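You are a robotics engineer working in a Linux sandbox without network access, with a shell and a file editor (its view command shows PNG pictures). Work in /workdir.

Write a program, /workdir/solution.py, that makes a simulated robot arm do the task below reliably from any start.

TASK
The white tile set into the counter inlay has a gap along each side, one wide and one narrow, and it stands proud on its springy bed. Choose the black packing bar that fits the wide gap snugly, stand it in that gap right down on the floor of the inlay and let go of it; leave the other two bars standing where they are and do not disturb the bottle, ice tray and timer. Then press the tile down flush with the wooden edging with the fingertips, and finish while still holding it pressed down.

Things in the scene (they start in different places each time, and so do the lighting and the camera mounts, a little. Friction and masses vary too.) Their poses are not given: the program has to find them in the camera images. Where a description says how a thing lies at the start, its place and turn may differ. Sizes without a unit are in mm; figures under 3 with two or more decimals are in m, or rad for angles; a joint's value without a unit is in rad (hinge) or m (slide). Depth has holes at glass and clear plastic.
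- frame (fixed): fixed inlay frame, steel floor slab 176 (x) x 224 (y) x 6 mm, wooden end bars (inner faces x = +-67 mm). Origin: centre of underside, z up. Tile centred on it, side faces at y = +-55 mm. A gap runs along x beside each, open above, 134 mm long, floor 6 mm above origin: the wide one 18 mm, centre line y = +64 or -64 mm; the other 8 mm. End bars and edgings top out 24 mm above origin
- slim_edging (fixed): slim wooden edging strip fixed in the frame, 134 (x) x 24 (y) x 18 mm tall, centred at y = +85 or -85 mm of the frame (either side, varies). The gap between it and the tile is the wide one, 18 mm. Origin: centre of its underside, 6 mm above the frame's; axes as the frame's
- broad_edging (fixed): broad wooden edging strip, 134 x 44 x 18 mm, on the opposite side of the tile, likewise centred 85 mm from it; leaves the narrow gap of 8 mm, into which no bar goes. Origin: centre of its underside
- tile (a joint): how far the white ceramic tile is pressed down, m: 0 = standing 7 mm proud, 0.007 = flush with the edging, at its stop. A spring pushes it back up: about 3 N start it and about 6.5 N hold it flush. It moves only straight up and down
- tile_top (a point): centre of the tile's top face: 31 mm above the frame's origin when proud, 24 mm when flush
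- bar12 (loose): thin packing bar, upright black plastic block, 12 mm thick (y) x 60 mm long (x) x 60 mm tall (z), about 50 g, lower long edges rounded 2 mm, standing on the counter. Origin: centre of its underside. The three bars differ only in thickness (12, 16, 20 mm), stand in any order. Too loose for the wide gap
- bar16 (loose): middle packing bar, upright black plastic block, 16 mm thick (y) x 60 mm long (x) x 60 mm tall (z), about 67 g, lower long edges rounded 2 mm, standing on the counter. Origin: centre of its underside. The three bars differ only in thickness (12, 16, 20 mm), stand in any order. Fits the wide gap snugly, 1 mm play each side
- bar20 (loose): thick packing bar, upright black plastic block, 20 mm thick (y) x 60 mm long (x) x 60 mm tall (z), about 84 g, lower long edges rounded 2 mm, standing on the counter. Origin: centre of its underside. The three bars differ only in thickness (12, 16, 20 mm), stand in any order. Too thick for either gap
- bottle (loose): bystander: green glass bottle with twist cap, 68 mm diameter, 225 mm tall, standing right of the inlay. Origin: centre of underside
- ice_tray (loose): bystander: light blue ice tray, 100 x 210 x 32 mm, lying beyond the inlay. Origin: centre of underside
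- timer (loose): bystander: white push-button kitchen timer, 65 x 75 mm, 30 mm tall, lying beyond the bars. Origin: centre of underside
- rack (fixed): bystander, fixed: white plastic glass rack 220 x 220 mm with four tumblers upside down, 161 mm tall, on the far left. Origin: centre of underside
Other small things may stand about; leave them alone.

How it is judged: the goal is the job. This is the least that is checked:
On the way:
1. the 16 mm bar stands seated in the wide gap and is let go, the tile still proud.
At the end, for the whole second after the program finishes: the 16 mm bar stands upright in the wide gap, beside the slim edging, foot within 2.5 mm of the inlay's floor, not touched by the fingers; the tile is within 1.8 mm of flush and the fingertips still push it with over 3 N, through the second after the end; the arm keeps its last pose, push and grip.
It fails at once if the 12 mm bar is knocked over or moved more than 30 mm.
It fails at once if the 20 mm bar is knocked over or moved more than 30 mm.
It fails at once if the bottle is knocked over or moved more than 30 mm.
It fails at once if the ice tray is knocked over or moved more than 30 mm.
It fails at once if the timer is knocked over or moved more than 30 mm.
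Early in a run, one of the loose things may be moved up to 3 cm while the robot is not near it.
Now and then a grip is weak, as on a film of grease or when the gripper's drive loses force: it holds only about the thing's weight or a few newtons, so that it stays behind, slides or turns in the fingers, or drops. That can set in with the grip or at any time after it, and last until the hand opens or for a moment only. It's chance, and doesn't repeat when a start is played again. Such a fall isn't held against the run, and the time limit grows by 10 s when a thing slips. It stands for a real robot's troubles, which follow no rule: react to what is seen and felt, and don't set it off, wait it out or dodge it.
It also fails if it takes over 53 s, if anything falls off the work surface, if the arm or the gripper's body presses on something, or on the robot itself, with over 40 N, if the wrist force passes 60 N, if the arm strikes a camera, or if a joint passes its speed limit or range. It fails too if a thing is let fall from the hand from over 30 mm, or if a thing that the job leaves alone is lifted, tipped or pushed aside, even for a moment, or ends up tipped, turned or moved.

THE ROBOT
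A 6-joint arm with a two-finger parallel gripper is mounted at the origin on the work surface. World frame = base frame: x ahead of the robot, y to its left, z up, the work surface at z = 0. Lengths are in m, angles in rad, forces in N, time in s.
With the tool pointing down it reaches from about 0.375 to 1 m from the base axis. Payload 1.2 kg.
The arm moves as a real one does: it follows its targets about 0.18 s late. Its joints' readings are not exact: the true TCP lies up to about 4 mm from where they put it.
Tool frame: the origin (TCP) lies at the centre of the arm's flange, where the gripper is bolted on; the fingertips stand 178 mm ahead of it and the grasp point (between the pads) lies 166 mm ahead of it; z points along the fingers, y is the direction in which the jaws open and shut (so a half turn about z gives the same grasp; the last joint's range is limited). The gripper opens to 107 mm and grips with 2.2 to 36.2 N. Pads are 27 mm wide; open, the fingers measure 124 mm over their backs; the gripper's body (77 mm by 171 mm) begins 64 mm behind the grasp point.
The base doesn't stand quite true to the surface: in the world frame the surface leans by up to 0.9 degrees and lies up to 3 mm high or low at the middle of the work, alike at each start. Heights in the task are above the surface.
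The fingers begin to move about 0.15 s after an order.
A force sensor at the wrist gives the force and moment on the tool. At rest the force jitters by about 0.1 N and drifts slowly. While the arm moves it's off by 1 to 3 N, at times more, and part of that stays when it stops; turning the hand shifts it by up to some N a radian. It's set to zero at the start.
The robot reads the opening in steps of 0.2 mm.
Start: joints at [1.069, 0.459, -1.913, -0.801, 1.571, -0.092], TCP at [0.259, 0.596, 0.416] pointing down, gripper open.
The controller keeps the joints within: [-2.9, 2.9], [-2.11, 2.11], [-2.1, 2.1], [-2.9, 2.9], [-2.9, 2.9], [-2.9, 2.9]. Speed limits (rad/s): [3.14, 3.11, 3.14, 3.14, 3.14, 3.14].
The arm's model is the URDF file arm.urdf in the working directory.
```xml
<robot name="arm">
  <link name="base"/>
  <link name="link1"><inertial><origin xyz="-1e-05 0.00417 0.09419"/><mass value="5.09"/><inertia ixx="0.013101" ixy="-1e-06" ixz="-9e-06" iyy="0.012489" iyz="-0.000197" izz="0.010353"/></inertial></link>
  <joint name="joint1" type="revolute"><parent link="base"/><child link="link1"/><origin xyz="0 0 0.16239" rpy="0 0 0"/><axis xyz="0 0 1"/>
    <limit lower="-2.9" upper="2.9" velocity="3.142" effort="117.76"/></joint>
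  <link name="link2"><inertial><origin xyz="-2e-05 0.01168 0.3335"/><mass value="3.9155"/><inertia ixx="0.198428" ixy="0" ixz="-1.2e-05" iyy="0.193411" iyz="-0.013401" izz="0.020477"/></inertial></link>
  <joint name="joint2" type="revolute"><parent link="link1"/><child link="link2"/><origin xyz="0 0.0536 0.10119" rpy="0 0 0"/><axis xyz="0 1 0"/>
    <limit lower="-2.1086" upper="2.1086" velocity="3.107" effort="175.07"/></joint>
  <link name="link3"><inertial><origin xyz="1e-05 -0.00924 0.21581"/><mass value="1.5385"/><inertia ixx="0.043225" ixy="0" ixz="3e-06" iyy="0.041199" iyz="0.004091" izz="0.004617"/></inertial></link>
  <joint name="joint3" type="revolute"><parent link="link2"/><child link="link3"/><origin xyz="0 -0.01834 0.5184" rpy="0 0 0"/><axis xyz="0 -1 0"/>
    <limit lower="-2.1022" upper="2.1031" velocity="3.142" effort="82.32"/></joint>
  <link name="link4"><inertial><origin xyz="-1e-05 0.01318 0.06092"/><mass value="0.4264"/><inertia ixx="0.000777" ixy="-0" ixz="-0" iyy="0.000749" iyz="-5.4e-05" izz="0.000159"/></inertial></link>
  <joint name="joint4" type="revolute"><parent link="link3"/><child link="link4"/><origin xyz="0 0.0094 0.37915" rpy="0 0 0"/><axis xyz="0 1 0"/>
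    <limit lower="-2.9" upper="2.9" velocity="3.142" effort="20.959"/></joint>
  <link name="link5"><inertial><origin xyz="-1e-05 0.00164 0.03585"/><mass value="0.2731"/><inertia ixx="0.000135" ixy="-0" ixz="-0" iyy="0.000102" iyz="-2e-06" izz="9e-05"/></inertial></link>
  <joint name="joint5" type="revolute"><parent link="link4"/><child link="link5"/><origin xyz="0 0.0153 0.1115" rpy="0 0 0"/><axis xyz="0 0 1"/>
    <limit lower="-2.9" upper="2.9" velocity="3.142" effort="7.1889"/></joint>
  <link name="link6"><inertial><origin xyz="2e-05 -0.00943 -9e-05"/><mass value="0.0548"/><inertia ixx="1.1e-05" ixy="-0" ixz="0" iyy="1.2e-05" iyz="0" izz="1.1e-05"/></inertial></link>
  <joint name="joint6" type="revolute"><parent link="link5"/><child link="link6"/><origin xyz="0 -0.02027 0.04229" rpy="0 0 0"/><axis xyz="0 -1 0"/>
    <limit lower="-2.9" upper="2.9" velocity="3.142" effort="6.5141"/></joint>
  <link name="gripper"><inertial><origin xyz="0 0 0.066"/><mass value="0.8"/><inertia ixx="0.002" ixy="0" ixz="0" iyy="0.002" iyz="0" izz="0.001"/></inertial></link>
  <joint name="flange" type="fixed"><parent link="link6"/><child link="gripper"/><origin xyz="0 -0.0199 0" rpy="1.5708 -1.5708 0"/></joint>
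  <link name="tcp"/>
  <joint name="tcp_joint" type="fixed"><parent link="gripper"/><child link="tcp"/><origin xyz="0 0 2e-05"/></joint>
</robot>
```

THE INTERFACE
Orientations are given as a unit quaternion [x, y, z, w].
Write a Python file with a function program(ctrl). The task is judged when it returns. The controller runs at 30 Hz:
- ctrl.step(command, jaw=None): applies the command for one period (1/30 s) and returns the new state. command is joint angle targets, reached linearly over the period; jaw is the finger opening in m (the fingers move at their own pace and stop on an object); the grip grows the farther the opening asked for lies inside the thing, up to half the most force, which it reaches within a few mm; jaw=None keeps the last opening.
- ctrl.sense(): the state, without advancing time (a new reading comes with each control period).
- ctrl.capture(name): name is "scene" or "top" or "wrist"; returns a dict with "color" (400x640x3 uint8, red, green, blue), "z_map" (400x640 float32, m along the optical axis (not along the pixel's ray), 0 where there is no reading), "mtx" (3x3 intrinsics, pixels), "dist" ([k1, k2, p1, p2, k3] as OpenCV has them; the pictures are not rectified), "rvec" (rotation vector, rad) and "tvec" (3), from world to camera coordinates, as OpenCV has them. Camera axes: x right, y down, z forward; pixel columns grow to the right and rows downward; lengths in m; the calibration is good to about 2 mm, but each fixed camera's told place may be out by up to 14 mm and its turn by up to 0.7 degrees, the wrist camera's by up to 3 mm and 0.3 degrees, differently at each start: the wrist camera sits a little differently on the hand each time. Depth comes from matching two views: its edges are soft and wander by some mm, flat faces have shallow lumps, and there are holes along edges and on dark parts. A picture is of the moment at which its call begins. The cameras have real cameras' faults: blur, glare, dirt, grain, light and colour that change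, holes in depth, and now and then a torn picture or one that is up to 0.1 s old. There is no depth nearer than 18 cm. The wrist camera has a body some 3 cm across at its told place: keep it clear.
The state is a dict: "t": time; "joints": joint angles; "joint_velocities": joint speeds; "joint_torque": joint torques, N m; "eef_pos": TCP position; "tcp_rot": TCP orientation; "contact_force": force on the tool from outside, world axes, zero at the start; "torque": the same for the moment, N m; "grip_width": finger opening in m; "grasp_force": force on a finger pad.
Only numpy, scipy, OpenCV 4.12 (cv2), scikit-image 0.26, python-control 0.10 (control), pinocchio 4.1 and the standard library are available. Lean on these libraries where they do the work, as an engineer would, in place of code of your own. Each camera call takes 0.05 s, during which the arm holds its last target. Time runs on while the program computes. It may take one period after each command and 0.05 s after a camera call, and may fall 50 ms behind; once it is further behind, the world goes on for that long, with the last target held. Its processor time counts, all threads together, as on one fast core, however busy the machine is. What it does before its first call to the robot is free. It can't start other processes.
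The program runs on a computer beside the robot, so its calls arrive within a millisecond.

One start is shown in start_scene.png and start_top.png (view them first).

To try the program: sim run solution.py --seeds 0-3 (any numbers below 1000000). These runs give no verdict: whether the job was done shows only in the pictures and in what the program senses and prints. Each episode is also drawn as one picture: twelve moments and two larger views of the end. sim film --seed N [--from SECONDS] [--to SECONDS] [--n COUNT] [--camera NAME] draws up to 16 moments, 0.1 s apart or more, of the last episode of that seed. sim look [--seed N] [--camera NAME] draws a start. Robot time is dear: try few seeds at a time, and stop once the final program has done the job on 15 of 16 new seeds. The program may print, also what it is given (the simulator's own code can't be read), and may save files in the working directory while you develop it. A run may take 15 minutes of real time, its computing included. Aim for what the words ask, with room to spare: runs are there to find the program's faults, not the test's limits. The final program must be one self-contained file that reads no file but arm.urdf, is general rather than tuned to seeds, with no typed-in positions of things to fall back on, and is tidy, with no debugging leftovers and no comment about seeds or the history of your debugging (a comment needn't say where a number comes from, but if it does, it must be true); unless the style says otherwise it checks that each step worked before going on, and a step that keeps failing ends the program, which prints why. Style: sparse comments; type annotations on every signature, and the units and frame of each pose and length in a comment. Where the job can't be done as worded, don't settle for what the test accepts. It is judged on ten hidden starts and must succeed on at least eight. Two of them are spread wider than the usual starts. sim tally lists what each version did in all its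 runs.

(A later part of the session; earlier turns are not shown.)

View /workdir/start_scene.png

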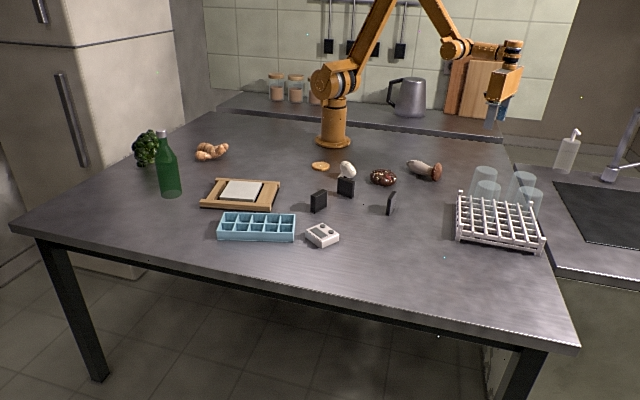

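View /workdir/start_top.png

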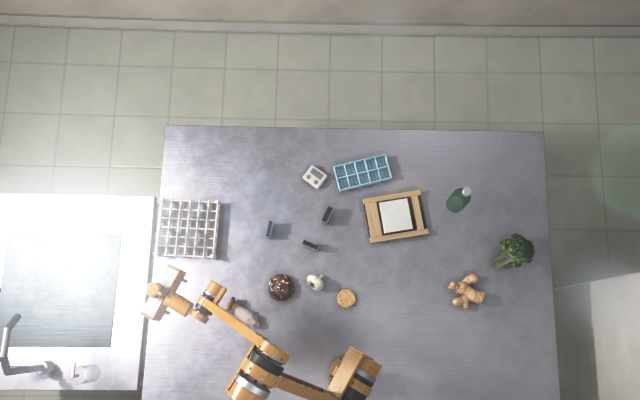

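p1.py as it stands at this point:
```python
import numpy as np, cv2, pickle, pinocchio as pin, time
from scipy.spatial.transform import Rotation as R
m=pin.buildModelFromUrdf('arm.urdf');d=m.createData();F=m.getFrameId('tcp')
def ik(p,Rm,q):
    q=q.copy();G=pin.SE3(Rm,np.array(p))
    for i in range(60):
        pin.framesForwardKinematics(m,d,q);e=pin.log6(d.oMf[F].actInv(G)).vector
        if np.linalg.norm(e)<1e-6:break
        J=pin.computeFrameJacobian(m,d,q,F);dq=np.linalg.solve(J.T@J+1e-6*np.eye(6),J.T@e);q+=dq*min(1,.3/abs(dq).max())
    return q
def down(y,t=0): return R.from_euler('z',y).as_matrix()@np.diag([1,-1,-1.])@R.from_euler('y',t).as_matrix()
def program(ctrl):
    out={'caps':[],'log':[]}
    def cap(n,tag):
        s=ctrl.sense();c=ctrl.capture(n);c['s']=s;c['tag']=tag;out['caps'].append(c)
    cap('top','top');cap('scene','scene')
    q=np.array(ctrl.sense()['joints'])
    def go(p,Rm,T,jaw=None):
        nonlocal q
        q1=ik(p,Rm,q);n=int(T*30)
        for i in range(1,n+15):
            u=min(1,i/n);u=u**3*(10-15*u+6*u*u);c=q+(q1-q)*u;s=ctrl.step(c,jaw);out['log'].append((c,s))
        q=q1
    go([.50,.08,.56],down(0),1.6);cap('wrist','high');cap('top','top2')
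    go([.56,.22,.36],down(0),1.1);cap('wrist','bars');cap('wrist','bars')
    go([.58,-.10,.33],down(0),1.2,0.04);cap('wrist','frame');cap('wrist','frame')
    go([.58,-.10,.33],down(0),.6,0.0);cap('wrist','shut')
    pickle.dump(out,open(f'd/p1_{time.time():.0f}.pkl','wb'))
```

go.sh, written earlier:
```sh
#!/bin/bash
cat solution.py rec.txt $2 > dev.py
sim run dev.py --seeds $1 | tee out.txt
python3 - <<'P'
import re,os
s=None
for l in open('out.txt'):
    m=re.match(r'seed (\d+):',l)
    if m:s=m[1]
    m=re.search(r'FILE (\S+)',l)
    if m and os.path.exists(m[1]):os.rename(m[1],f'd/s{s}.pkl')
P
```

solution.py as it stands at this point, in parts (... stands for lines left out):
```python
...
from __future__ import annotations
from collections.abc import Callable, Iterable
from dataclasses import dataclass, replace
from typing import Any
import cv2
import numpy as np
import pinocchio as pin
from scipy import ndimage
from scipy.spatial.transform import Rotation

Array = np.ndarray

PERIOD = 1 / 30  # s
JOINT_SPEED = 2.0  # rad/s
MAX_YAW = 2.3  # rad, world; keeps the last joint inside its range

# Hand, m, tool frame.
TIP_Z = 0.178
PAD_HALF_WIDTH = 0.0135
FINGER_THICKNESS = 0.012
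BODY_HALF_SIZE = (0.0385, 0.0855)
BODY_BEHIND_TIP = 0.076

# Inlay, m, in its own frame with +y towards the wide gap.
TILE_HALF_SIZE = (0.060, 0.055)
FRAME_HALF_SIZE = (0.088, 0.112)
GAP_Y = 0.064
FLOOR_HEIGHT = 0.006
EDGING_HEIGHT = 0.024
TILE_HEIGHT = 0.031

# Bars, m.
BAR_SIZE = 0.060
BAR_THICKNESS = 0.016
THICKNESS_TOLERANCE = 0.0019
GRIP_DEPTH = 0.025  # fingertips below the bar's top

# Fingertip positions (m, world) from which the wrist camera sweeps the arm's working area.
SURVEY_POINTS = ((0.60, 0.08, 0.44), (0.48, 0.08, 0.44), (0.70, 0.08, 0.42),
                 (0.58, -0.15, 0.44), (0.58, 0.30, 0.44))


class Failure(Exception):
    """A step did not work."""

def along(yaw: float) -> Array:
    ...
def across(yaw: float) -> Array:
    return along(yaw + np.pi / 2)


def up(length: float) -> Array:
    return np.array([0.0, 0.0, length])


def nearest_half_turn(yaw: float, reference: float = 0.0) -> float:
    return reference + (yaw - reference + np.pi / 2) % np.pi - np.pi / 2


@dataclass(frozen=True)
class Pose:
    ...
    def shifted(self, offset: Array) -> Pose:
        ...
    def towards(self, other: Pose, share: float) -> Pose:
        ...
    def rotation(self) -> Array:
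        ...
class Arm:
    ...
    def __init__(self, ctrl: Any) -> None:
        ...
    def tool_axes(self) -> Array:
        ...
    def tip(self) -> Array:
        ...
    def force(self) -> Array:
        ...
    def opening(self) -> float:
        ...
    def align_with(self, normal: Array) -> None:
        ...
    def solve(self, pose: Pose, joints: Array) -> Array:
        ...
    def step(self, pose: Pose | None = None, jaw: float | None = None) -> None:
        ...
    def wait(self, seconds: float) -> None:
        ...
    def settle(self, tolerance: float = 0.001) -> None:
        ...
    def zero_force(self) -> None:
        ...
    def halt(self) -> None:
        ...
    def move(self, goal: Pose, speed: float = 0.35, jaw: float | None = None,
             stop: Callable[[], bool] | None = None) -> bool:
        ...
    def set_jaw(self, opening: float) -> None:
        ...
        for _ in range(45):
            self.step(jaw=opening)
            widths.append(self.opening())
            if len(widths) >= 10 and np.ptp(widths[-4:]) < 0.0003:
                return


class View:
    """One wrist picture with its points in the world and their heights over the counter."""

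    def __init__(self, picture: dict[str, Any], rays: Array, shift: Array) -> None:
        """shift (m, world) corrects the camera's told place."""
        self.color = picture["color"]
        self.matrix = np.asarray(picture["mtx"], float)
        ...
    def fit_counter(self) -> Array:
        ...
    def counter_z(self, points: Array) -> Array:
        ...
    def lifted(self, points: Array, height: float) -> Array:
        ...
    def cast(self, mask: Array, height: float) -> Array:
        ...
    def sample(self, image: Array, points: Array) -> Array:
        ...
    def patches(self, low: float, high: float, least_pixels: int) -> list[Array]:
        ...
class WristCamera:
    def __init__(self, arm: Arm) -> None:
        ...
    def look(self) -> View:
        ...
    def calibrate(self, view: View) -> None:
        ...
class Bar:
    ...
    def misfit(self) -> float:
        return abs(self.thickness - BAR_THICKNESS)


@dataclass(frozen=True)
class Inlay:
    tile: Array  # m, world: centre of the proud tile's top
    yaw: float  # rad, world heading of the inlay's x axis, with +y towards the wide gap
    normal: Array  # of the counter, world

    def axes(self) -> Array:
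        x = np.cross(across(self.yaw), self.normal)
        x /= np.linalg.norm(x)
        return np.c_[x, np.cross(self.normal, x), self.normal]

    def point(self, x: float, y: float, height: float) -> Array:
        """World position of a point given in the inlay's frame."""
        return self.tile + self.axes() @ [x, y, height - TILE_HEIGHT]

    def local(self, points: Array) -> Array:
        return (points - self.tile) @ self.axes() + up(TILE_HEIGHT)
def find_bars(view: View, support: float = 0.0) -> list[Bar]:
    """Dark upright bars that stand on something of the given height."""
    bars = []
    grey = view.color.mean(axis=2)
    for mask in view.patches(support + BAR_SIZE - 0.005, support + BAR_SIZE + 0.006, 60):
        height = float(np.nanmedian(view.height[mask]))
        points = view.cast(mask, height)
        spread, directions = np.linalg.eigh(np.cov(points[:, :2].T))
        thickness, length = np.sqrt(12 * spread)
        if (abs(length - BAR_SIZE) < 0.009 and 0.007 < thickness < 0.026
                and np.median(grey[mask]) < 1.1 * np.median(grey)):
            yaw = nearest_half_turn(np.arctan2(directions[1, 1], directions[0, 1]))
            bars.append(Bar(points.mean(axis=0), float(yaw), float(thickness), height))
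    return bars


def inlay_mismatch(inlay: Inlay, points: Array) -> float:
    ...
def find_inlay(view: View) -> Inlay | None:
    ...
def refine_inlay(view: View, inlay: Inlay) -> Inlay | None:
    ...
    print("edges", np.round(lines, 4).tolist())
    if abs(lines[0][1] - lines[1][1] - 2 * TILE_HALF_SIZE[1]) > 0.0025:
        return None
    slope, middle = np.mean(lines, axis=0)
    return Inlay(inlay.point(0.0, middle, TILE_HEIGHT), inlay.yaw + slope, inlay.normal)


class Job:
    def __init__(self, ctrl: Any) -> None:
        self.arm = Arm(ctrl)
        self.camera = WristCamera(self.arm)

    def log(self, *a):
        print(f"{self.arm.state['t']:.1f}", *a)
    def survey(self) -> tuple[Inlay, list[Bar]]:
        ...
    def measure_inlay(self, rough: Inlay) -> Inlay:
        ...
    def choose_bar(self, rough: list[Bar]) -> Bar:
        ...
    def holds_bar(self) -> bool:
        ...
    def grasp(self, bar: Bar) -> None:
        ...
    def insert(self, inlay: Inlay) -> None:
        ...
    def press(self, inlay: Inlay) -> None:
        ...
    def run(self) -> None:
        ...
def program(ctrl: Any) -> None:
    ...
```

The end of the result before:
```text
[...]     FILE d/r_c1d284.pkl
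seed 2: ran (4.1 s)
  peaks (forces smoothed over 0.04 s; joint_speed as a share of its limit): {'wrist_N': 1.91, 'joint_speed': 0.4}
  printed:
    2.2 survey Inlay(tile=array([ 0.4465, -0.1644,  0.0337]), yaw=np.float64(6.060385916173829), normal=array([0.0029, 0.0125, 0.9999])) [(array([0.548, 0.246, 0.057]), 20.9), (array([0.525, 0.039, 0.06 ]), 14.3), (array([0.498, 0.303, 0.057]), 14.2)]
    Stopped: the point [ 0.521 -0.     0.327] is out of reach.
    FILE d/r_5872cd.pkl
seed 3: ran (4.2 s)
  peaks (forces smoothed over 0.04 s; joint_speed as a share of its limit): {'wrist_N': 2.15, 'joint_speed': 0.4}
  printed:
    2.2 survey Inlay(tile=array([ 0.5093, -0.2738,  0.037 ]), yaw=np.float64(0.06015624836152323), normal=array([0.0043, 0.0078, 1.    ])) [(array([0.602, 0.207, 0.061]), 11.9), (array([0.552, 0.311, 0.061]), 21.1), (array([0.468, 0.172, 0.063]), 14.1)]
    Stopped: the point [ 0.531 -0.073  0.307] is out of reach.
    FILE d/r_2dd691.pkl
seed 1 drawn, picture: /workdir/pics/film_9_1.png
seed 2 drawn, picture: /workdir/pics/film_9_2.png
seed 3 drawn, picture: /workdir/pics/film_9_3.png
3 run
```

```bash
cd /workdir; cat > rk.py <<'E'
from p1 import *
np.set_printoptions(precision=2,suppress=True,linewidth=200)
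for name,q0 in (('out',np.array([0,.5,-1.9,-.8,1.57,0])),('in',np.array([0,.6,-1.7,2.4,-1.57,0]))):
  print(name)
  for z in (.035,.11,.16,.26,.35):
    row=[]
    for r in np.arange(.35,.8,.05):
        q=ik([r,0,z+.178],down(0 if name=='out' else np.pi-.01),q0);row.append(f'{r:.2f}:({q[2]:.2f},{q[3]:.2f})')
    print(z,*row)
  print(ik([.6,0,.3],down(0 if name=='out' else 2.),q0))
E
python3 rk.py; python3 -c "
import cv2
a=cv2.imread('start_scene.png')[0:160,290:560];b=cv2.imread('start_top.png')[240:400,120:390]
import numpy as np
cv2.imwrite('m.png',cv2.resize(np.vstack([a,b]),None,fx=4,fy=4,interpolation=cv2.INTER_CUBIC))"
```

View /workdir/m.png

```text
out
0.035 0.35:(-2.84,-2.28) 0.40:(-2.69,-1.98) 0.45:(-2.55,-1.79) 0.50:(-2.42,-1.63) 0.55:(-2.29,-1.50) 0.60:(-2.15,-1.38) 0.65:(-2.01,-1.27) 0.70:(-1.87,-1.16) 0.75:(-1.72,-1.06)
0.11 0.35:(-2.81,-1.83) 0.40:(-2.67,-1.64) 0.45:(-2.53,-1.51) 0.50:(-2.40,-1.40) 0.55:(-2.27,-1.30) 0.60:(-2.14,-1.20) 0.65:(-2.00,-1.11) 0.70:(-1.86,-1.02) 0.75:(-1.71,-0.93)
0.16 0.35:(-2.75,-1.49) 0.40:(-2.62,-1.39) 0.45:(-2.50,-1.31) 0.50:(-2.37,-1.23) 0.55:(-2.24,-1.15) 0.60:(-2.11,-1.07) 0.65:(-1.98,-0.99) 0.70:(-1.84,-0.91) 0.75:(-1.69,-0.83)
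0.26 0.35:(-2.57,-0.92) 0.40:(-2.47,-0.93) 0.45:(-2.37,-0.91) 0.50:(-2.26,-0.89) 0.55:(-2.14,-0.85) 0.60:(-2.02,-0.80) 0.65:(-1.89,-0.75) 0.70:(-1.75,-0.68) 0.75:(-1.61,-0.62)
0.35 0.35:(-2.38,-0.54) 0.40:(-2.30,-0.58) 0.45:(-2.21,-0.60) 0.50:(-2.11,-0.60) 0.55:(-2.00,-0.58) 0.60:(-1.89,-0.55) 0.65:(-1.77,-0.52) 0.70:(-1.63,-0.47) 0.75:(-1.49,-0.41)
[-0.1   0.61 -2.13 -1.17  1.57 -0.1 ]
in
0.035 0.35:(-2.00,1.88) 0.40:(-1.86,1.99) 0.45:(-1.71,2.10) 0.50:(-1.54,2.20) 0.55:(-1.37,2.32) 0.60:(-1.18,2.44) 0.65:(-0.95,2.58) 0.70:(-0.65,2.75) 0.75:(0.05,3.16)
0.11 0.35:(-1.99,2.04) 0.40:(-1.85,2.13) 0.45:(-1.69,2.23) 0.50:(-1.53,2.33) 0.55:(-1.36,2.43) 0.60:(-1.16,2.54) 0.65:(-0.94,2.68) 0.70:(-0.64,2.85) 0.75:(-0.03,3.20)
0.16 0.35:(-1.96,2.16) 0.40:(-1.82,2.24) 0.45:(-1.67,2.32) 0.50:(-1.51,2.42) 0.55:(-1.34,2.51) 0.60:(-1.14,2.62) 0.65:(-0.91,2.75) 0.70:(-0.60,2.93) 0.75:(0.10,3.33)
0.26 0.35:(-1.88,2.40) 0.40:(-1.74,2.46) 0.45:(-1.59,2.53) 0.50:(-1.43,2.61) 0.55:(-1.25,2.70) 0.60:(-1.05,2.81) 0.65:(-0.80,2.94) 0.70:(-0.42,3.14) 0.75:(0.10,3.43)
0.35 0.35:(-1.75,2.63) 0.40:(-1.62,2.68) 0.45:(-1.47,2.74) 0.50:(-1.31,2.81) 0.55:(-1.12,2.89) 0.60:(-0.90,3.00) 0.65:(-0.61,3.15) 0.70:(-0.03,3.47) 0.75:(0.10,3.53)
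[-0.1   0.99 -1.16  2.56 -1.57  1.04]
```

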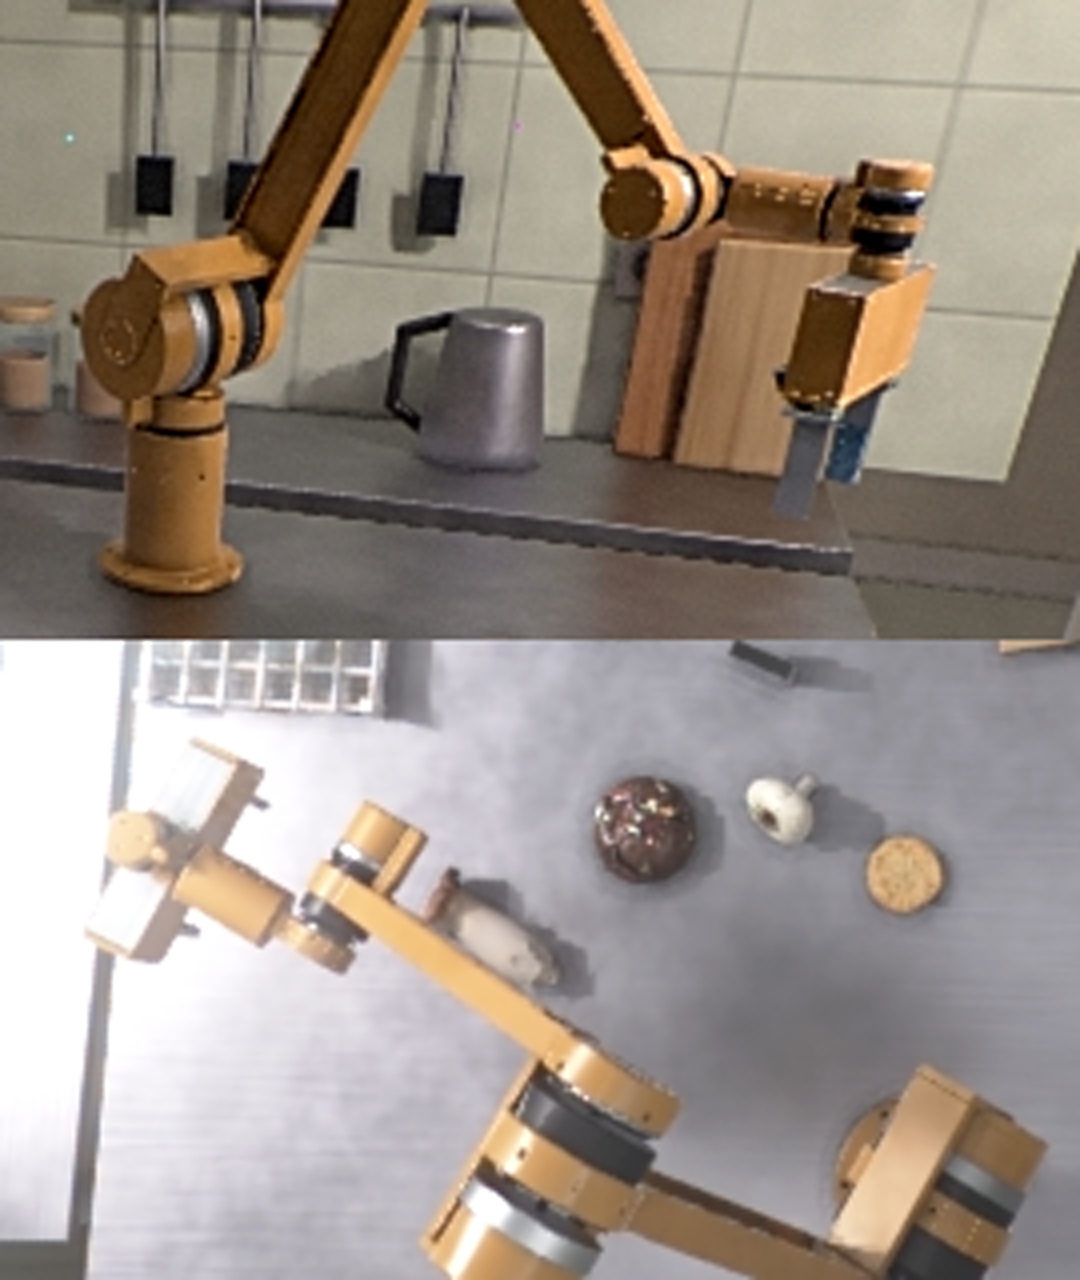

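```bash
cd /workdir; cat > p2.py <<'E'
import numpy as np,cv2
def program(ctrl):
    np.set_printoptions(precision=3,suppress=True,linewidth=200)
    q=np.array(ctrl.sense()['joints'])
    def go(q1,T):
        nonlocal q
        q1=np.array(q1);n=int(T*30)
        for i in range(1,n+10):
            u=min(1,i/n);u=u**3*(10-15*u+6*u*u);s=ctrl.step(q+(q1-q)*u,0.)
        q=q1
    go([0.,.2,-1.7,-.3,1.57,0],1.5)
    go([0.,.65,-1.3,2.35,-1.57,0],2.4)
    for q5 in (-1.57,-1.15,-2.0):
        go([0.,.65,-1.3,2.45,q5,0],.8)
        for i in range(130):
            q[3]+=.1/30;s=ctrl.step(q)
            e=q[3]-s['joints'][3]
            if i%12==11 or e>.022:print(q5,round(s['joints'][3],3),round(e,4),s['joint_torque'][2:5])
            if e>.022:break
        cv2.imwrite(f'd/fold{q5}.png',np.vstack([ctrl.capture(n)['color'][...,::-1] for n in('scene','top')]))
        q=np.array(s['joints'])
E
sim run p2.py --seeds 1;python3 -c "
import cv2,numpy as np
a=cv2.imread('d/fold-1.57.png')
cv2.imwrite('m.png',cv2.resize(np.hstack([a[:250,170:420],a[540:790,230:480]]),None,fx=3,fy=3,interpolation=cv2.INTER_CUBIC))"
```

View /workdir/m.png

```text
seed 1: ran (22.4 s)
  peaks (forces smoothed over 0.04 s; joint_speed as a share of its limit): {'wrist_N': 1.46, 'joint_speed': 0.77}
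  printed:
    -1.57 2.473 0.017 [ 7.539  1.856 -0.096]
    -1.57 2.513 0.0174 [ 7.485  1.903 -0.09 ]
    -1.57 2.553 0.0174 [ 7.413  1.957 -0.092]
    -1.57 2.593 0.0174 [ 7.36   2.    -0.084]
    -1.57 2.633 0.0174 [ 7.292  2.043 -0.079]
    -1.57 2.673 0.0174 [ 7.241  2.092 -0.09 ]
    -1.57 2.713 0.0174 [ 7.17   2.13  -0.082]
    -1.57 2.753 0.0174 [ 7.101  2.164 -0.082]
    -1.57 2.793 0.0174 [ 7.038  2.191 -0.074]
    -1.57 2.833 0.0174 [ 6.972  2.234 -0.087]
    -1.15 2.473 0.0172 [7.257 1.881 0.415]
    -1.15 2.513 0.0174 [7.194 1.929 0.414]
    -1.15 2.553 0.0174 [7.137 1.97  0.429]
    -1.15 2.593 0.0174 [7.077 2.017 0.42 ]
    -1.15 2.633 0.0174 [7.009 2.06  0.416]
    -1.15 2.673 0.0174 [6.952 2.101 0.401]
    -1.15 2.713 0.0174 [6.889 2.134 0.395]
    -1.15 2.753 0.0174 [6.83  2.167 0.382]
    -1.15 2.793 0.0174 [6.765 2.195 0.375]
    -1.15 2.833 0.0174 [6.709 2.222 0.363]
    -2.0 2.473 0.0172 [ 6.982  1.877 -0.409]
    -2.0 2.513 0.0174 [ 6.923  1.925 -0.421]
    -2.0 2.553 0.0174 [ 6.875  1.979 -0.428]
    -2.0 2.593 0.0174 [ 6.815  2.02  -0.422]
    -2.0 2.633 0.0174 [ 6.759  2.06  -0.416]
    -2.0 2.673 0.0174 [ 6.688  2.098 -0.408]
    -2.0 2.713 0.0174 [ 6.638  2.13  -0.405]
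    -2.0 2.753 0.0174 [ 6.568  2.166 -0.397]
    -2.0 2.793 0.0174 [ 6.503  2.203 -0.388]
    -2.0 2.833 0.0174 [ 6.444  2.222 -0.378]
seed 1 drawn, picture: /workdir/pics/film_10_1.png
1 run
```

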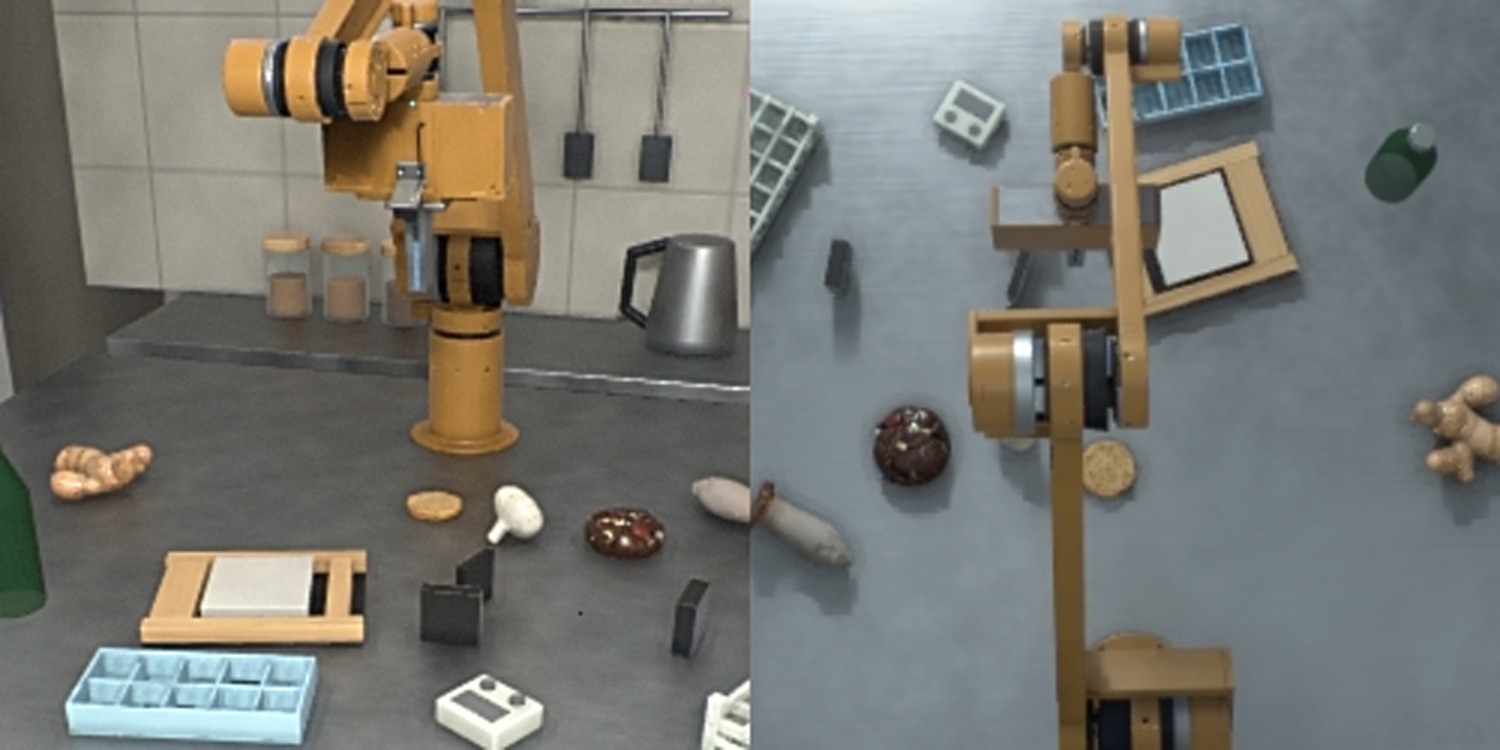

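```bash
cd /workdir; cat > ed.py <<'E'
s=open('solution.py').read()
def between(a,b,new):
    global s
    i=s.index(a);j=s.index(b,i) if b else len(s);s=s[:i]+new+s[j:]
s=s.replace('''JOINT_SPEED = 2.0  # rad/s
MAX_YAW = 2.3  # rad, world; keeps the last joint inside its range
''','''JOINT_SPEED = 2.5  # rad/s
''').replace("BODY_BEHIND_TIP = 0.076\n","BODY_BEHIND_TIP = 0.076\nCAMERA_FROM_TIP = np.array([0.083, 0.005, -0.157])\n").replace("GRIP_DEPTH = 0.025","GRIP_DEPTH = 0.022")
between('def nearest_half_turn','class View:','''def azimuth(point: Array) -> float:
    return float(np.arctan2(point[1], point[0]))


def wrap(angle: float) -> float:
    return float((angle + np.pi) % (2 * np.pi) - np.pi)


def nearest_half_turn(yaw: float, reference: float) -> float:
    return reference + wrap(2 * (yaw - reference)) / 2


def box_points(*spans: tuple[float, float], pitch: float) -> Array:
    axes = [np.linspace(low, high, int(np.ceil((high - low) / pitch)) + 1) for low, high in spans]
    return np.stack(np.meshgrid(*axes), axis=-1).reshape(-1, 3)


@dataclass(frozen=True)
class Pose:
    """A hand pose. Folded, the wrist link points back at the base, as it must to work near it."""

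    tip: Array  # m, world: the point between the fingertips
    yaw: float  # rad, world heading of the tool's x axis (the camera's side)
    tilt: float = 0.0  # rad about the tool's y axis; positive lowers the camera's side
    roll: float = 0.0  # rad about the heading
    folded: bool = True

    def shifted(self, offset: Array) -> Pose:
        return replace(self, tip=self.tip + offset)

    def twist(self) -> float:
        """Yaw counted from the middle of the last joint's range."""
        return wrap(self.yaw - azimuth(self.tip) - np.pi * self.folded)

    def turn_to(self, other: Pose) -> Array:
        """Change of yaw, tilt and roll that stays inside the last joint's range."""
        yaw = other.twist() - self.twist() + azimuth(other.tip) - azimuth(self.tip)
        return np.array([yaw, other.tilt - self.tilt, other.roll - self.roll])

    def towards(self, other: Pose, share: float) -> Pose:
        angles = np.array([self.yaw, self.tilt, self.roll]) + share * self.turn_to(other)
        return Pose(self.tip + share * (other.tip - self.tip), *angles, self.folded)

    def rotation(self) -> Array:
        """Tool axes over a level counter."""
        return Rotation.from_euler("ZXY", [self.yaw, np.pi + self.roll, -self.tilt]).as_matrix()


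def viewpoint(target: Array, distance: float, yaw: float, tilt: float, folded: bool = True) -> Pose:
    """The pose that shows a world point in the part of the wrist picture above the fingers."""
    pose = Pose(target, yaw, tilt, folded=folded)
    sight = np.array([-np.sin(0.12), 0.0, np.cos(0.12)])
    return pose.shifted(-pose.rotation() @ (CAMERA_FROM_TIP + distance * sight))


def ease(count: int) -> Array:
    u = np.arange(1, count + 1) / count
    return u ** 3 * (10 - 15 * u + 6 * u * u)


class Arm:
    """Cartesian motion and force sensing on top of the joint controller."""

    def __init__(self, ctrl: Any) -> None:
        self.model = pin.buildModelFromUrdf("arm.urdf")
        self.data = self.model.createData()
        self.tcp = self.model.getFrameId("tcp")
        self.ctrl = ctrl
        self.state = ctrl.sense()
        self.joints = np.array(self.state["joints"], float)
        self.lean = np.eye(3)  # turns world z onto the counter's normal
        self.force_zero = np.zeros(3)
        self.target = Pose(self.tip(), azimuth(self.tool_axes()[:, 0]), folded=self.joints[4] < 0)

    def tool_axes(self) -> Array:
        return Rotation.from_quat(self.state["tcp_rot"]).as_matrix()

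    def tip(self) -> Array:
        return np.asarray(self.state["eef_pos"]) + TIP_Z * self.tool_axes()[:, 2]

    def force(self) -> Array:
        return np.asarray(self.state["contact_force"]) - self.force_zero

    def opening(self) -> float:
        return float(self.state["grip_width"])

    def align_with(self, normal: Array) -> None:
        self.lean = Rotation.from_rotvec(np.cross(up(1.0), normal)).as_matrix()

    def solve(self, pose: Pose, joints: Array | None = None, margin: float = 0.06) -> Array | None:
        """Joint angles for a pose, None if there are none a margin (rad) inside the limits."""
        if joints is None:
            middle = (0.7, -1.5, 2.1, -1.57) if pose.folded else (0.6, -1.9, -1.1, 1.57)
            joints = np.array([azimuth(pose.tip), *middle, -pose.twist()])
        axes = self.lean @ pose.rotation()
        goal = pin.SE3(axes, pose.tip - TIP_Z * axes[:, 2])
        for _ in range(25):
            pin.framesForwardKinematics(self.model, self.data, joints)
            error = pin.log6(self.data.oMf[self.tcp].actInv(goal)).vector
            if np.linalg.norm(error) < 1e-5:
                inside = np.all(np.abs(joints) < self.model.upperPositionLimit - margin)
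                regular = joints[2] < -0.3 and joints[4] * (-1 if pose.folded else 1) > 0.3
                return joints if inside and regular else None
            jacobian = pin.computeFrameJacobian(self.model, self.data, joints, self.tcp)
            change = np.linalg.solve(jacobian.T @ jacobian + 1e-6 * np.eye(6), jacobian.T @ error)
            joints = joints + change * min(1.0, 0.5 / np.abs(change).max())
        return None

    def wrist_spheres(self, joints: Array) -> Array:
        """Centres (world) and radii of spheres that cover the wrist links and the camera."""
        pin.framesForwardKinematics(self.model, self.data, joints)
        link, tool = self.data.oMi[4], self.data.oMf[self.tcp]
        housing = [link.act(np.array([0.0, y, 0.0])) for y in (-0.075, -0.045, -0.015, 0.015)]
        shaft = [link.act(np.array([0.0, 0.015, z])) for z in (0.04, 0.08, 0.12, 0.155)]
        centres = [*housing, *shaft, tool.act(up(-0.05)), tool.act(CAMERA_FROM_TIP + up(TIP_Z))]
        return np.c_[centres, [0.035] * 9 + [0.025]]

    def step(self, pose: Pose | None = None, jaw: float | None = None) -> None:
        if pose is not None:
            joints = self.solve(pose, self.joints, margin=0.015)
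            if joints is None:
                raise Failure(f"the point {np.round(pose.tip, 3)} is out of reach")
            limit = JOINT_SPEED * PERIOD
            self.joints = self.joints + np.clip(joints - self.joints, -limit, limit)
            self.target = pose
        self.state = self.ctrl.step(self.joints, jaw)

    def wait(self, seconds: float) -> None:
        for _ in range(round(seconds / PERIOD)):
            self.step()

    def settle(self, tolerance: float = 0.002) -> None:
        for _ in range(40):
            self.step(self.target)
            if (np.linalg.norm(self.tip() - self.target.tip) < tolerance
                    and np.abs(self.state["joint_velocities"]).max() < 0.012):
                return

    def zero_force(self) -> None:
        readings = []
        for _ in range(4):
            self.step()
            readings.append(self.state["contact_force"])
        self.force_zero = np.mean(readings, axis=0)

    def halt(self) -> None:
        """Drop the lead that the target has on the arm."""
        self.step(replace(self.target, tip=self.tip()))

    def move(self, goal: Pose, speed: float = 0.35, jaw: float | None = None,
             stop: Callable[[], bool] | None = None) -> bool:
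        """Minimum-jerk straight move at a mean speed in m/s; False if stop() cut it short."""
        if goal.folded != self.target.folded:
            self.flip_wrist(azimuth(goal.tip))
        start = self.target
        distance = float(np.linalg.norm(goal.tip - start.tip))
        turn = float(np.linalg.norm(start.turn_to(goal)))
        seconds = max(distance / speed, 2.0 * np.sqrt(distance), turn / 1.1, 0.2)
        for share in ease(int(seconds / PERIOD) + 1):
            self.step(start.towards(goal, share), jaw)
            if stop is not None and stop():
                return False
        return True

    def flip_wrist(self, heading: float) -> None:
        """Fold or unfold the wrist, high over the counter, ending at a world heading."""
        def parked(direction: float, folded: bool) -> Pose:
            if folded:
                return Pose(0.50 * along(direction) + up(0.30), direction + np.pi, 0.3)
            return Pose(0.60 * along(direction) + up(0.40), direction, folded=False)

        if self.target.folded or self.target.tip[2] < 0.39:
            self.move(parked(azimuth(self.target.tip), self.target.folded))
        self.target = parked(heading, not self.target.folded)
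        start, change = self.joints, self.solve(self.target) - self.joints
        for share in ease(int(1.875 * np.abs(change).max() / JOINT_SPEED / PERIOD) + 1):
            self.joints = start + share * change
            self.step()

    def set_jaw(self, opening: float) -> None:
        """Order an opening and wait until the fingers stand still."""
        widths = []
        for _ in range(45):
            self.step(jaw=opening)
            widths.append(self.opening())
            if len(widths) >= 10 and np.ptp(widths[-4:]) < 0.0003:
                return


''')
s=s.replace("yaw = nearest_half_turn(np.arctan2(directions[1, 1], directions[0, 1]))\n            bars.append(Bar(points.mean(axis=0), float(yaw), float(thickness), height))","bars.append(Bar(points.mean(axis=0), azimuth(directions[:, 1]), float(thickness), height))")
between('class Job:','def program','''class Terrain:
    """World z of the tallest thing in each cell of a grid over the counter."""

    CELL = 0.004  # m
    CORNER = np.array([0.0, -0.8])  # m, world
    SHAPE = (300, 400)
    GLASS_HEIGHT = 0.23  # m

    def __init__(self) -> None:
        self.solid = np.zeros(self.SHAPE, np.float32)
        self.glass = np.zeros(self.SHAPE, np.float32)
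        self.grown: dict[float, Array] = {}

    def cells(self, points: Array) -> tuple[Array, Array]:
        index = np.clip((points[:, :2] - self.CORNER) / self.CELL, 0, np.array(self.SHAPE) - 1)
        return tuple(index.astype(int).T)

    def update(self, view: View) -> None:
        smooth = cv2.erode(np.nan_to_num(view.points[..., 2], nan=9.0), np.ones((2, 2), np.uint8))
        seen = np.isfinite(view.height)
        fresh = np.full(self.SHAPE, -np.inf, np.float32)
        np.maximum.at(fresh, self.cells(view.points[seen]), smooth[seen])
        self.solid = np.where(np.isfinite(fresh), fresh, self.solid)
        self.grown = {}

    def add_glass(self, view: View) -> None:
        """Broad holes in the depth above the fingers are the bottle and the tumblers."""
        holes = np.isnan(view.height).astype(np.uint8)
        rows, columns = holes.shape
        holes[int(0.56 * rows):, columns // 8:-columns // 5] = 0
        holes[int(0.80 * rows):] = 0
        holes = cv2.morphologyEx(holes, cv2.MORPH_OPEN, np.ones((17, 17), np.uint8))
        self.glass[self.cells(view.cast(holes > 0, 0.0))] = self.GLASS_HEIGHT
        self.grown = {}

    def erase(self, points: Array, z: float) -> None:
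        cells = self.cells(points)
        self.solid[cells] = np.minimum(self.solid[cells], z)
        self.grown = {}

    def tallest(self, points: Array, radius: float) -> Array:
        """World z of the tallest thing within a horizontal radius of each point."""
        if radius not in self.grown:
            size = 2 * round(radius / self.CELL) + 1
            disc = cv2.getStructuringElement(cv2.MORPH_ELLIPSE, (size, size))
            self.grown[radius] = cv2.dilate(np.maximum(self.solid, self.glass), disc)
        return self.grown[radius][self.cells(points)]


class Job:
    def __init__(self, ctrl: Any) -> None:
        self.arm = Arm(ctrl)
        self.camera = WristCamera(self.arm)
        self.terrain = Terrain()

    def log(self, *a):
        print(f"{self.arm.state['t']:.1f}", *a)

    def look(self, pose: Pose) -> View:
        self.arm.move(pose, speed=0.45, jaw=0.0)
        view = self.camera.look()
        self.terrain.update(view)
        return view

    def headroom(self, pose: Pose, opening: float) -> float:
        """Least height (m) of the hand and wrist over the terrain; -inf out of reach."""
        joints = self.arm.solve(pose)
        if joints is None:
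            return -np.inf
        x, y = BODY_HALF_SIZE
        body = box_points((-x, x), (-y, y), (-TIP_Z, -BODY_BEHIND_TIP), pitch=0.02)
        finger = box_points((-PAD_HALF_WIDTH, PAD_HALF_WIDTH), (opening / 2, opening / 2 + FINGER_THICKNESS),
                            (-BODY_BEHIND_TIP, 0.0), pitch=0.007)
        axes = self.arm.lean @ pose.rotation()
        body, fingers = (part @ axes.T + pose.tip for part in (body, np.r_[finger, finger * [1, -1, 1]]))
        spheres = self.arm.wrist_spheres(joints)
        return min((body[:, 2] - self.terrain.tallest(body, 0.016)).min() - 0.008,
                   (fingers[:, 2] - self.terrain.tallest(fingers, 0.004)).min(),
                   (spheres[:, 2] - spheres[:, 3] - self.terrain.tallest(spheres, 0.05)).min() - 0.005)

    def choose(self, poses: Iterable[Pose], opening: float = 0.0, rise: float = 0.0) -> Pose:
        """The first pose that is clear and can be left by a rise (m), or else the clearest."""
        best, most = None, -np.inf
        for pose in poses:
            room = self.headroom(pose, opening)
            if room > most and self.arm.solve(pose.shifted(up(rise))) is not None:
                best, most = pose, room
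                if room > 0:
                    break
        if best is None:
            raise Failure("no pose is within reach")
        self.log("choose", best.tip.round(3), round(best.twist(), 2), best.tilt, best.folded, round(most, 3))
        return best

    def survey(self) -> tuple[Inlay, list[Bar]]:
        inlay, bars = None, []
        for point in SURVEY_POINTS:
            view = self.look(Pose(np.array(point), 0.0, folded=False))
            self.terrain.add_glass(view)
            self.camera.calibrate(view)
            inlay = inlay or find_inlay(view)
            bars = max(bars, find_bars(view), key=len)
            self.log("survey", inlay and inlay.tile, [(np.round(b.top, 3), round(b.thickness * 1000, 1)) for b in bars])
            if inlay is not None and len(bars) >= 3:
                break
        if inlay is None or not bars:
            raise Failure("the inlay or the bars are not in sight")
        return inlay, bars

    def measure_inlay(self, rough: Inlay) -> Inlay:
        self.arm.align_with(rough.normal)
        for distance in (0.27, 0.30, 0.33):
            view = self.look(self.choose(viewpoint(rough.point(0.0, 0.025, TILE_HEIGHT), distance, rough.inward(), tilt)
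                                         for tilt in (0.3, 0.45, 0.6)))
            self.camera.calibrate(view)
            inlay = find_inlay(view)
            fine = inlay and refine_inlay(view, inlay)
            self.log("inlay", inlay and (inlay.tile, inlay.yaw), fine and (fine.tile, fine.yaw), np.round(self.camera.side_errors, 5))
            if fine is not None:
                return fine
        raise Failure("the tile's edges cannot be measured")

    def bar_headings(self, bar: Bar) -> list[tuple[float, float, bool]]:
        """Yaw, tilt and wrist fold with the jaws across a bar, best first."""
        inward = nearest_half_turn(bar.yaw, azimuth(bar.top) + np.pi)
        return [(inward + turn, tilt, folded) for folded in (True, False) for tilt in (0.42, 0.25)
                for turn in (0.0, np.pi)]

    def choose_bar(self, rough: list[Bar]) -> Bar:
        centre = np.mean([bar.top for bar in rough], axis=0)
        view = self.look(self.choose(viewpoint(centre, 0.36, azimuth(centre) + np.pi, tilt) for tilt in (0.15, 0.3, 0.45)))
        bars = max(find_bars(view), rough, key=len)
        self.log("mid", [(np.round(b.top, 3), round(b.thickness * 1000, 1)) for b in bars])
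        for candidate in sorted(bars, key=Bar.misfit):
            pose = self.choose(viewpoint(candidate.top, 0.235, yaw, tilt - 0.15, folded)
                               for yaw, tilt, folded in self.bar_headings(candidate))
            seen = find_bars(self.look(pose))
            self.log("close", [(np.round(b.top, 4), round(b.yaw, 3), round(b.thickness * 1000, 1)) for b in seen])
            bar = min(seen, key=lambda b: np.linalg.norm(b.top - candidate.top), default=None)
            if bar is not None and bar.misfit() < THICKNESS_TOLERANCE:
                return bar
        raise Failure("no bar measures 16 mm")

    def holds_bar(self) -> bool:
        return abs(self.arm.opening() - BAR_THICKNESS) < THICKNESS_TOLERANCE

    def grasp(self, bar: Bar) -> None:
        arm = self.arm
        self.terrain.erase(bar.footprint(0.008), bar.top[2] - BAR_SIZE)
        grip = self.choose((Pose(bar.top - up(GRIP_DEPTH) - 0.01 * tilt * along(yaw), yaw, tilt, folded=folded)
                            for yaw, tilt, folded in self.bar_headings(bar)), 0.030, 0.08)
        arm.move(grip.shifted(up(GRIP_DEPTH + 0.018)), jaw=0.030)
        arm.settle()
        arm.zero_force()
        arm.move(grip, speed=0.05)
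        arm.settle()
        arm.set_jaw(0.0)
        self.log("grip", arm.opening(), arm.state["grasp_force"], arm.force())
        self.camera.arm.ctrl.capture("wrist")

    def insert(self, inlay: Inlay) -> None:
        arm = self.arm
        hang = BAR_SIZE - GRIP_DEPTH
        yaw, tilt = inlay.inward(), arm.target.tilt
        seat = self.choose((Pose(inlay.point(x, GAP_Y, FLOOR_HEIGHT + hang), yaw, tilt) for x in (0, 0.015, -0.015)), 0.03, 0.075)
        arm.move(arm.target.shifted(up(0.078)), speed=0.1)
        arm.ctrl.capture("wrist")
        arm.move(seat.shifted(0.072 * inlay.normal), speed=0.25)
        arm.ctrl.capture("wrist")
        arm.move(seat.shifted(0.031 * inlay.normal))
        arm.settle(0.0004)
        arm.ctrl.capture("wrist")
        arm.zero_force()
        self.log("hover", arm.opening(), arm.state["grasp_force"])
        side = inlay.axes()[:, 1]
        while inlay.local(arm.target.tip)[2] - hang > 0.0:
            force = arm.force()
            if force[2] > 5:
                break
            speed = 0.015 if inlay.local(arm.target.tip)[2] - hang > 0.009 else 0.006
            push = force @ side
            give = np.sign(push) * max(abs(push) - 1.0, 0.0) * 0.001
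            arm.step(arm.target.shifted((give * side - speed * inlay.normal) * PERIOD))
        self.log("contact", inlay.local(arm.tip()) - up(hang), arm.force())
        arm.wait(0.4)
        self.log("contact", inlay.local(arm.tip()) - up(hang), arm.force())
        arm.halt()
        arm.set_jaw(0.030)
        arm.move(arm.target.shifted(up(0.04)))
        seen = find_bars(self.look(viewpoint(inlay.point(0, GAP_Y, 0.066), 0.24, yaw, 0.3)), FLOOR_HEIGHT)
        self.log("placed", [(np.round(inlay.local(b.top), 4), b.height, b.thickness) for b in seen])

    def press(self, inlay: Inlay) -> None:
        arm = self.arm
        pose = self.choose(Pose(inlay.point(0, 0, TILE_HEIGHT + 0.012), inlay.inward(), tilt) for tilt in (0.35, 0.5))
        arm.move(pose.shifted(up(0.05)), jaw=0.0)
        arm.move(pose)
        arm.settle()
        arm.zero_force()
        while arm.force()[2] < 10 and inlay.local(arm.target.tip)[2] > 0.015:
            arm.step(arm.target.shifted(-0.006 * PERIOD * inlay.normal))
        arm.wait(1.0)
        self.log("pressed", inlay.local(arm.tip()), arm.force())

    def run(self) -> None:
        inlay, bars = self.survey()
        inlay = self.measure_inlay(inlay)
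        self.grasp(self.choose_bar(bars))
        self.insert(inlay)
        self.press(inlay)


''')
s=s.replace('''        return abs(self.thickness - BAR_THICKNESS)
''','''        return abs(self.thickness - BAR_THICKNESS)

    def footprint(self, margin: float) -> Array:
        x, y = BAR_SIZE / 2 + margin, self.thickness / 2 + margin
        grid = box_points((-x, x), (-y, y), (0.0, 0.0), pitch=0.002)
        return self.top + grid @ [along(self.yaw), across(self.yaw), up(1.0)]
''').replace('''    def point(self, x''','''    def inward(self) -> float:
        """World heading along the gap that points more towards the arm's base."""
        return nearest_half_turn(self.yaw, azimuth(self.tile) + np.pi)

    def point(self, x''')
s=s.replace("((0.60, 0.08, 0.44), (0.48, 0.08, 0.44), (0.70, 0.08, 0.42),","((0.58, 0.05, 0.44), (0.48, 0.05, 0.44), (0.70, 0.05, 0.42),")
open('solution.py','w').write(s)
E
python3 ed.py; ./go.sh 1-3
```

```text
seed 1: ran (26.73 s)
  peaks (forces smoothed over 0.04 s; joint_speed as a share of its limit): {'wrist_N': 13.41, 'joint_speed': 0.78}
  printed:
    2.1 survey [ 0.5775 -0.0962  0.0344] [(array([0.593, 0.117, 0.061]), 14.0), (array([0.532, 0.352, 0.059]), 21.6), (array([0.518, 0.125, 0.062]), 10.2)]
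    2.1 choose [ 0.586 -0.072  0.155] 0.42 0.3 True 0.116
    edges [[-0.0007, 0.0548], [-0.0017, -0.0552]]
    5.9 inlay (array([ 0.58  , -0.0956,  0.0351]), np.float64(0.2916841498400145)) (array([ 0.58  , -0.0958,  0.0351]), np.float64(0.2904698641257288)) [-0.0012]
    5.9 choose [0.558 0.196 0.265] 0.01 0.15 True 0.25
    7.5 mid [(array([0.523, 0.129, 0.062]), 11.0), (array([0.539, 0.354, 0.061]), 20.9), (array([0.622, 0.111, 0.062]), 17.1)]
    7.5 choose [0.624 0.144 0.15 ] 1.43 0.27 True 0.084
    9.3 close [(array([0.621 , 0.1083, 0.0626]), 1.649, 15.2), (array([0.5232, 0.1277, 0.0624]), 2.82, 13.0)]
    9.3 choose [0.621 0.111 0.041] 1.47 0.25 True 0.0
    11.7 grip 0.015914 18.02519291639328 [-0.6259 -0.1574  1.4738]
    11.7 choose [ 0.562 -0.034  0.048] 0.35 0.25 True 0.01
    15.0 hover 0.015914 18.020891547203064
    17.6 contact [0.     0.064  0.0062] [ 1.2145 -0.3458  5.1664]
    17.9 contact [0.0001 0.064  0.0061] [ 0.9187 -0.0707  9.2428]
    19.9 placed [(array([-0.0024,  0.0628,  0.066 ]), 0.06597243258939403, 0.015140306687407958)]
    19.9 choose [ 0.58  -0.096  0.047] 0.45 0.35 True 0.007
    25.4 pressed [-0.      0.      0.0273] [-0.9041 -0.4172 13.3435]
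    FILE d/r_794768.pkl
seed 2: ran (26.2 s)
  peaks (forces smoothed over 0.04 s; joint_speed as a share of its limit): {'wrist_N': 15.89, 'joint_speed': 0.77}
  printed:
    2.1 survey [ 0.4461 -0.165   0.0336] [(array([0.547, 0.246, 0.057]), 21.2), (array([0.524, 0.039, 0.06 ]), 16.2), (array([0.499, 0.304, 0.056]), 13.3)]
    2.1 choose [ 0.466 -0.149  0.154] 0.08 0.3 True 0.116
    edges [[-0.0006, 0.0556], [-0.0009, -0.0552]]
    5.8 inlay (array([ 0.4494, -0.1583,  0.0346]), np.float64(6.059009061890259)) (array([ 0.4495, -0.1581,  0.0346]), np.float64(6.058241204747402)) [0.0015 0.0014]
    5.8 choose [0.534 0.195 0.262] 0.01 0.15 True 0.26
    7.6 mid [(array([0.53 , 0.047, 0.06 ]), 18.1), (array([0.505, 0.311, 0.06 ]), 13.0), (array([0.554, 0.252, 0.06 ]), 18.7)]
    7.6 choose [0.561 0.056 0.148] 0.34 0.27 True 0.084
    9.0 close [(array([0.5267, 0.0444, 0.0621]), -2.702, 15.4), (array([0.5516, 0.2501, 0.0616]), -2.618, 22.8)]
    9.0 choose [0.531 0.046 0.04 ] 0.35 0.42 True 0.032
    11.6 grip 0.015914 18.071301877498627 [0.2286 0.0241 2.0532]
    11.6 choose [ 0.464 -0.096  0.047] -0.02 0.42 True 0.007
    14.7 hover 0.015914 18.070348799228668
    17.2 contact [0.0001 0.064  0.0062] [ 1.2143 -0.8403  8.0039]
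    17.6 contact [0.0001 0.064  0.0062] [ 0.3603 -0.3165 11.5173]
    19.7 placed [(array([-0.0047,  0.0633,  0.0659]), 0.06609312305157773, 0.015293327771106188)]
    19.7 choose [ 0.449 -0.158  0.047] 0.11 0.35 True 0.007
    24.9 pressed [-0.     -0.      0.0287] [-0.4019 -0.5287 16.2778]
    FILE d/r_48ca0f.pkl
seed 3: ran (27.4 s)
  peaks (forces smoothed over 0.04 s; joint_speed as a share of its limit): {'wrist_N': 13.54, 'joint_speed': 0.78}
  printed:
    2.1 survey [ 0.5084 -0.2729  0.037 ] [(array([0.602, 0.208, 0.061]), 13.3), (array([0.551, 0.31 , 0.061]), 21.8), (array([0.464, 0.173, 0.063]), 14.9)]
    2.1 choose [ 0.522 -0.252  0.158] 0.52 0.3 True 0.116
    edges [[-0.0002, 0.0555], [-0.0011, -0.0549]]
    5.9 inlay (array([ 0.5059, -0.2702,  0.0369]), np.float64(0.07105555969543037)) (array([ 0.5059, -0.2699,  0.0369]), np.float64(0.07040504949134889)) [0.0005 0.0006]
    5.9 choose [0.55  0.23  0.266] 0.01 0.15 True 0.261
    7.9 mid [(array([0.468, 0.178, 0.063]), 14.4), (array([0.554, 0.316, 0.062]), 19.9), (array([0.603, 0.212, 0.062]), 11.9)]
    7.9 choose [0.498 0.163 0.151] -0.62 0.27 True 0.082
    9.3 close [(array([0.4641, 0.1781, 0.0633]), 2.836, 15.1), (array([0.5501, 0.3153, 0.0618]), 3.076, 21.6), (array([0.6011, 0.2116, 0.0625]), -2.713, 13.3)]
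    9.3 choose [0.468 0.177 0.041] -0.67 0.42 True 0.032
    11.8 grip 0.015914 18.065528869628906 [0.0917 0.3255 1.5637]
    11.8 choose [ 0.501 -0.206  0.049] 0.46 0.42 True 0.007
    15.7 hover 0.015914 18.064557015895844
    18.1 contact [0.     0.064  0.0067] [-0.9498 -0.6337  5.287 ]
    18.5 contact [-0.      0.064   0.0067] [-1.9029 -0.4102  9.0553]
    20.5 placed [(array([-0.0039,  0.0633,  0.0662]), 0.06606325257886082, 0.015360843352571353)]
    20.5 choose [ 0.506 -0.27   0.049] 0.56 0.35 True 0.007
    26.1 pressed [-0.      0.      0.0269] [-1.1687 -0.0983 13.5687]
    FILE d/r_8dd7d0.pkl
seed 1 drawn, picture: /workdir/pics/film_13_1.png
seed 2 drawn, picture: /workdir/pics/film_13_2.png
seed 3 drawn, picture: /workdir/pics/film_13_3.png
3 run
```

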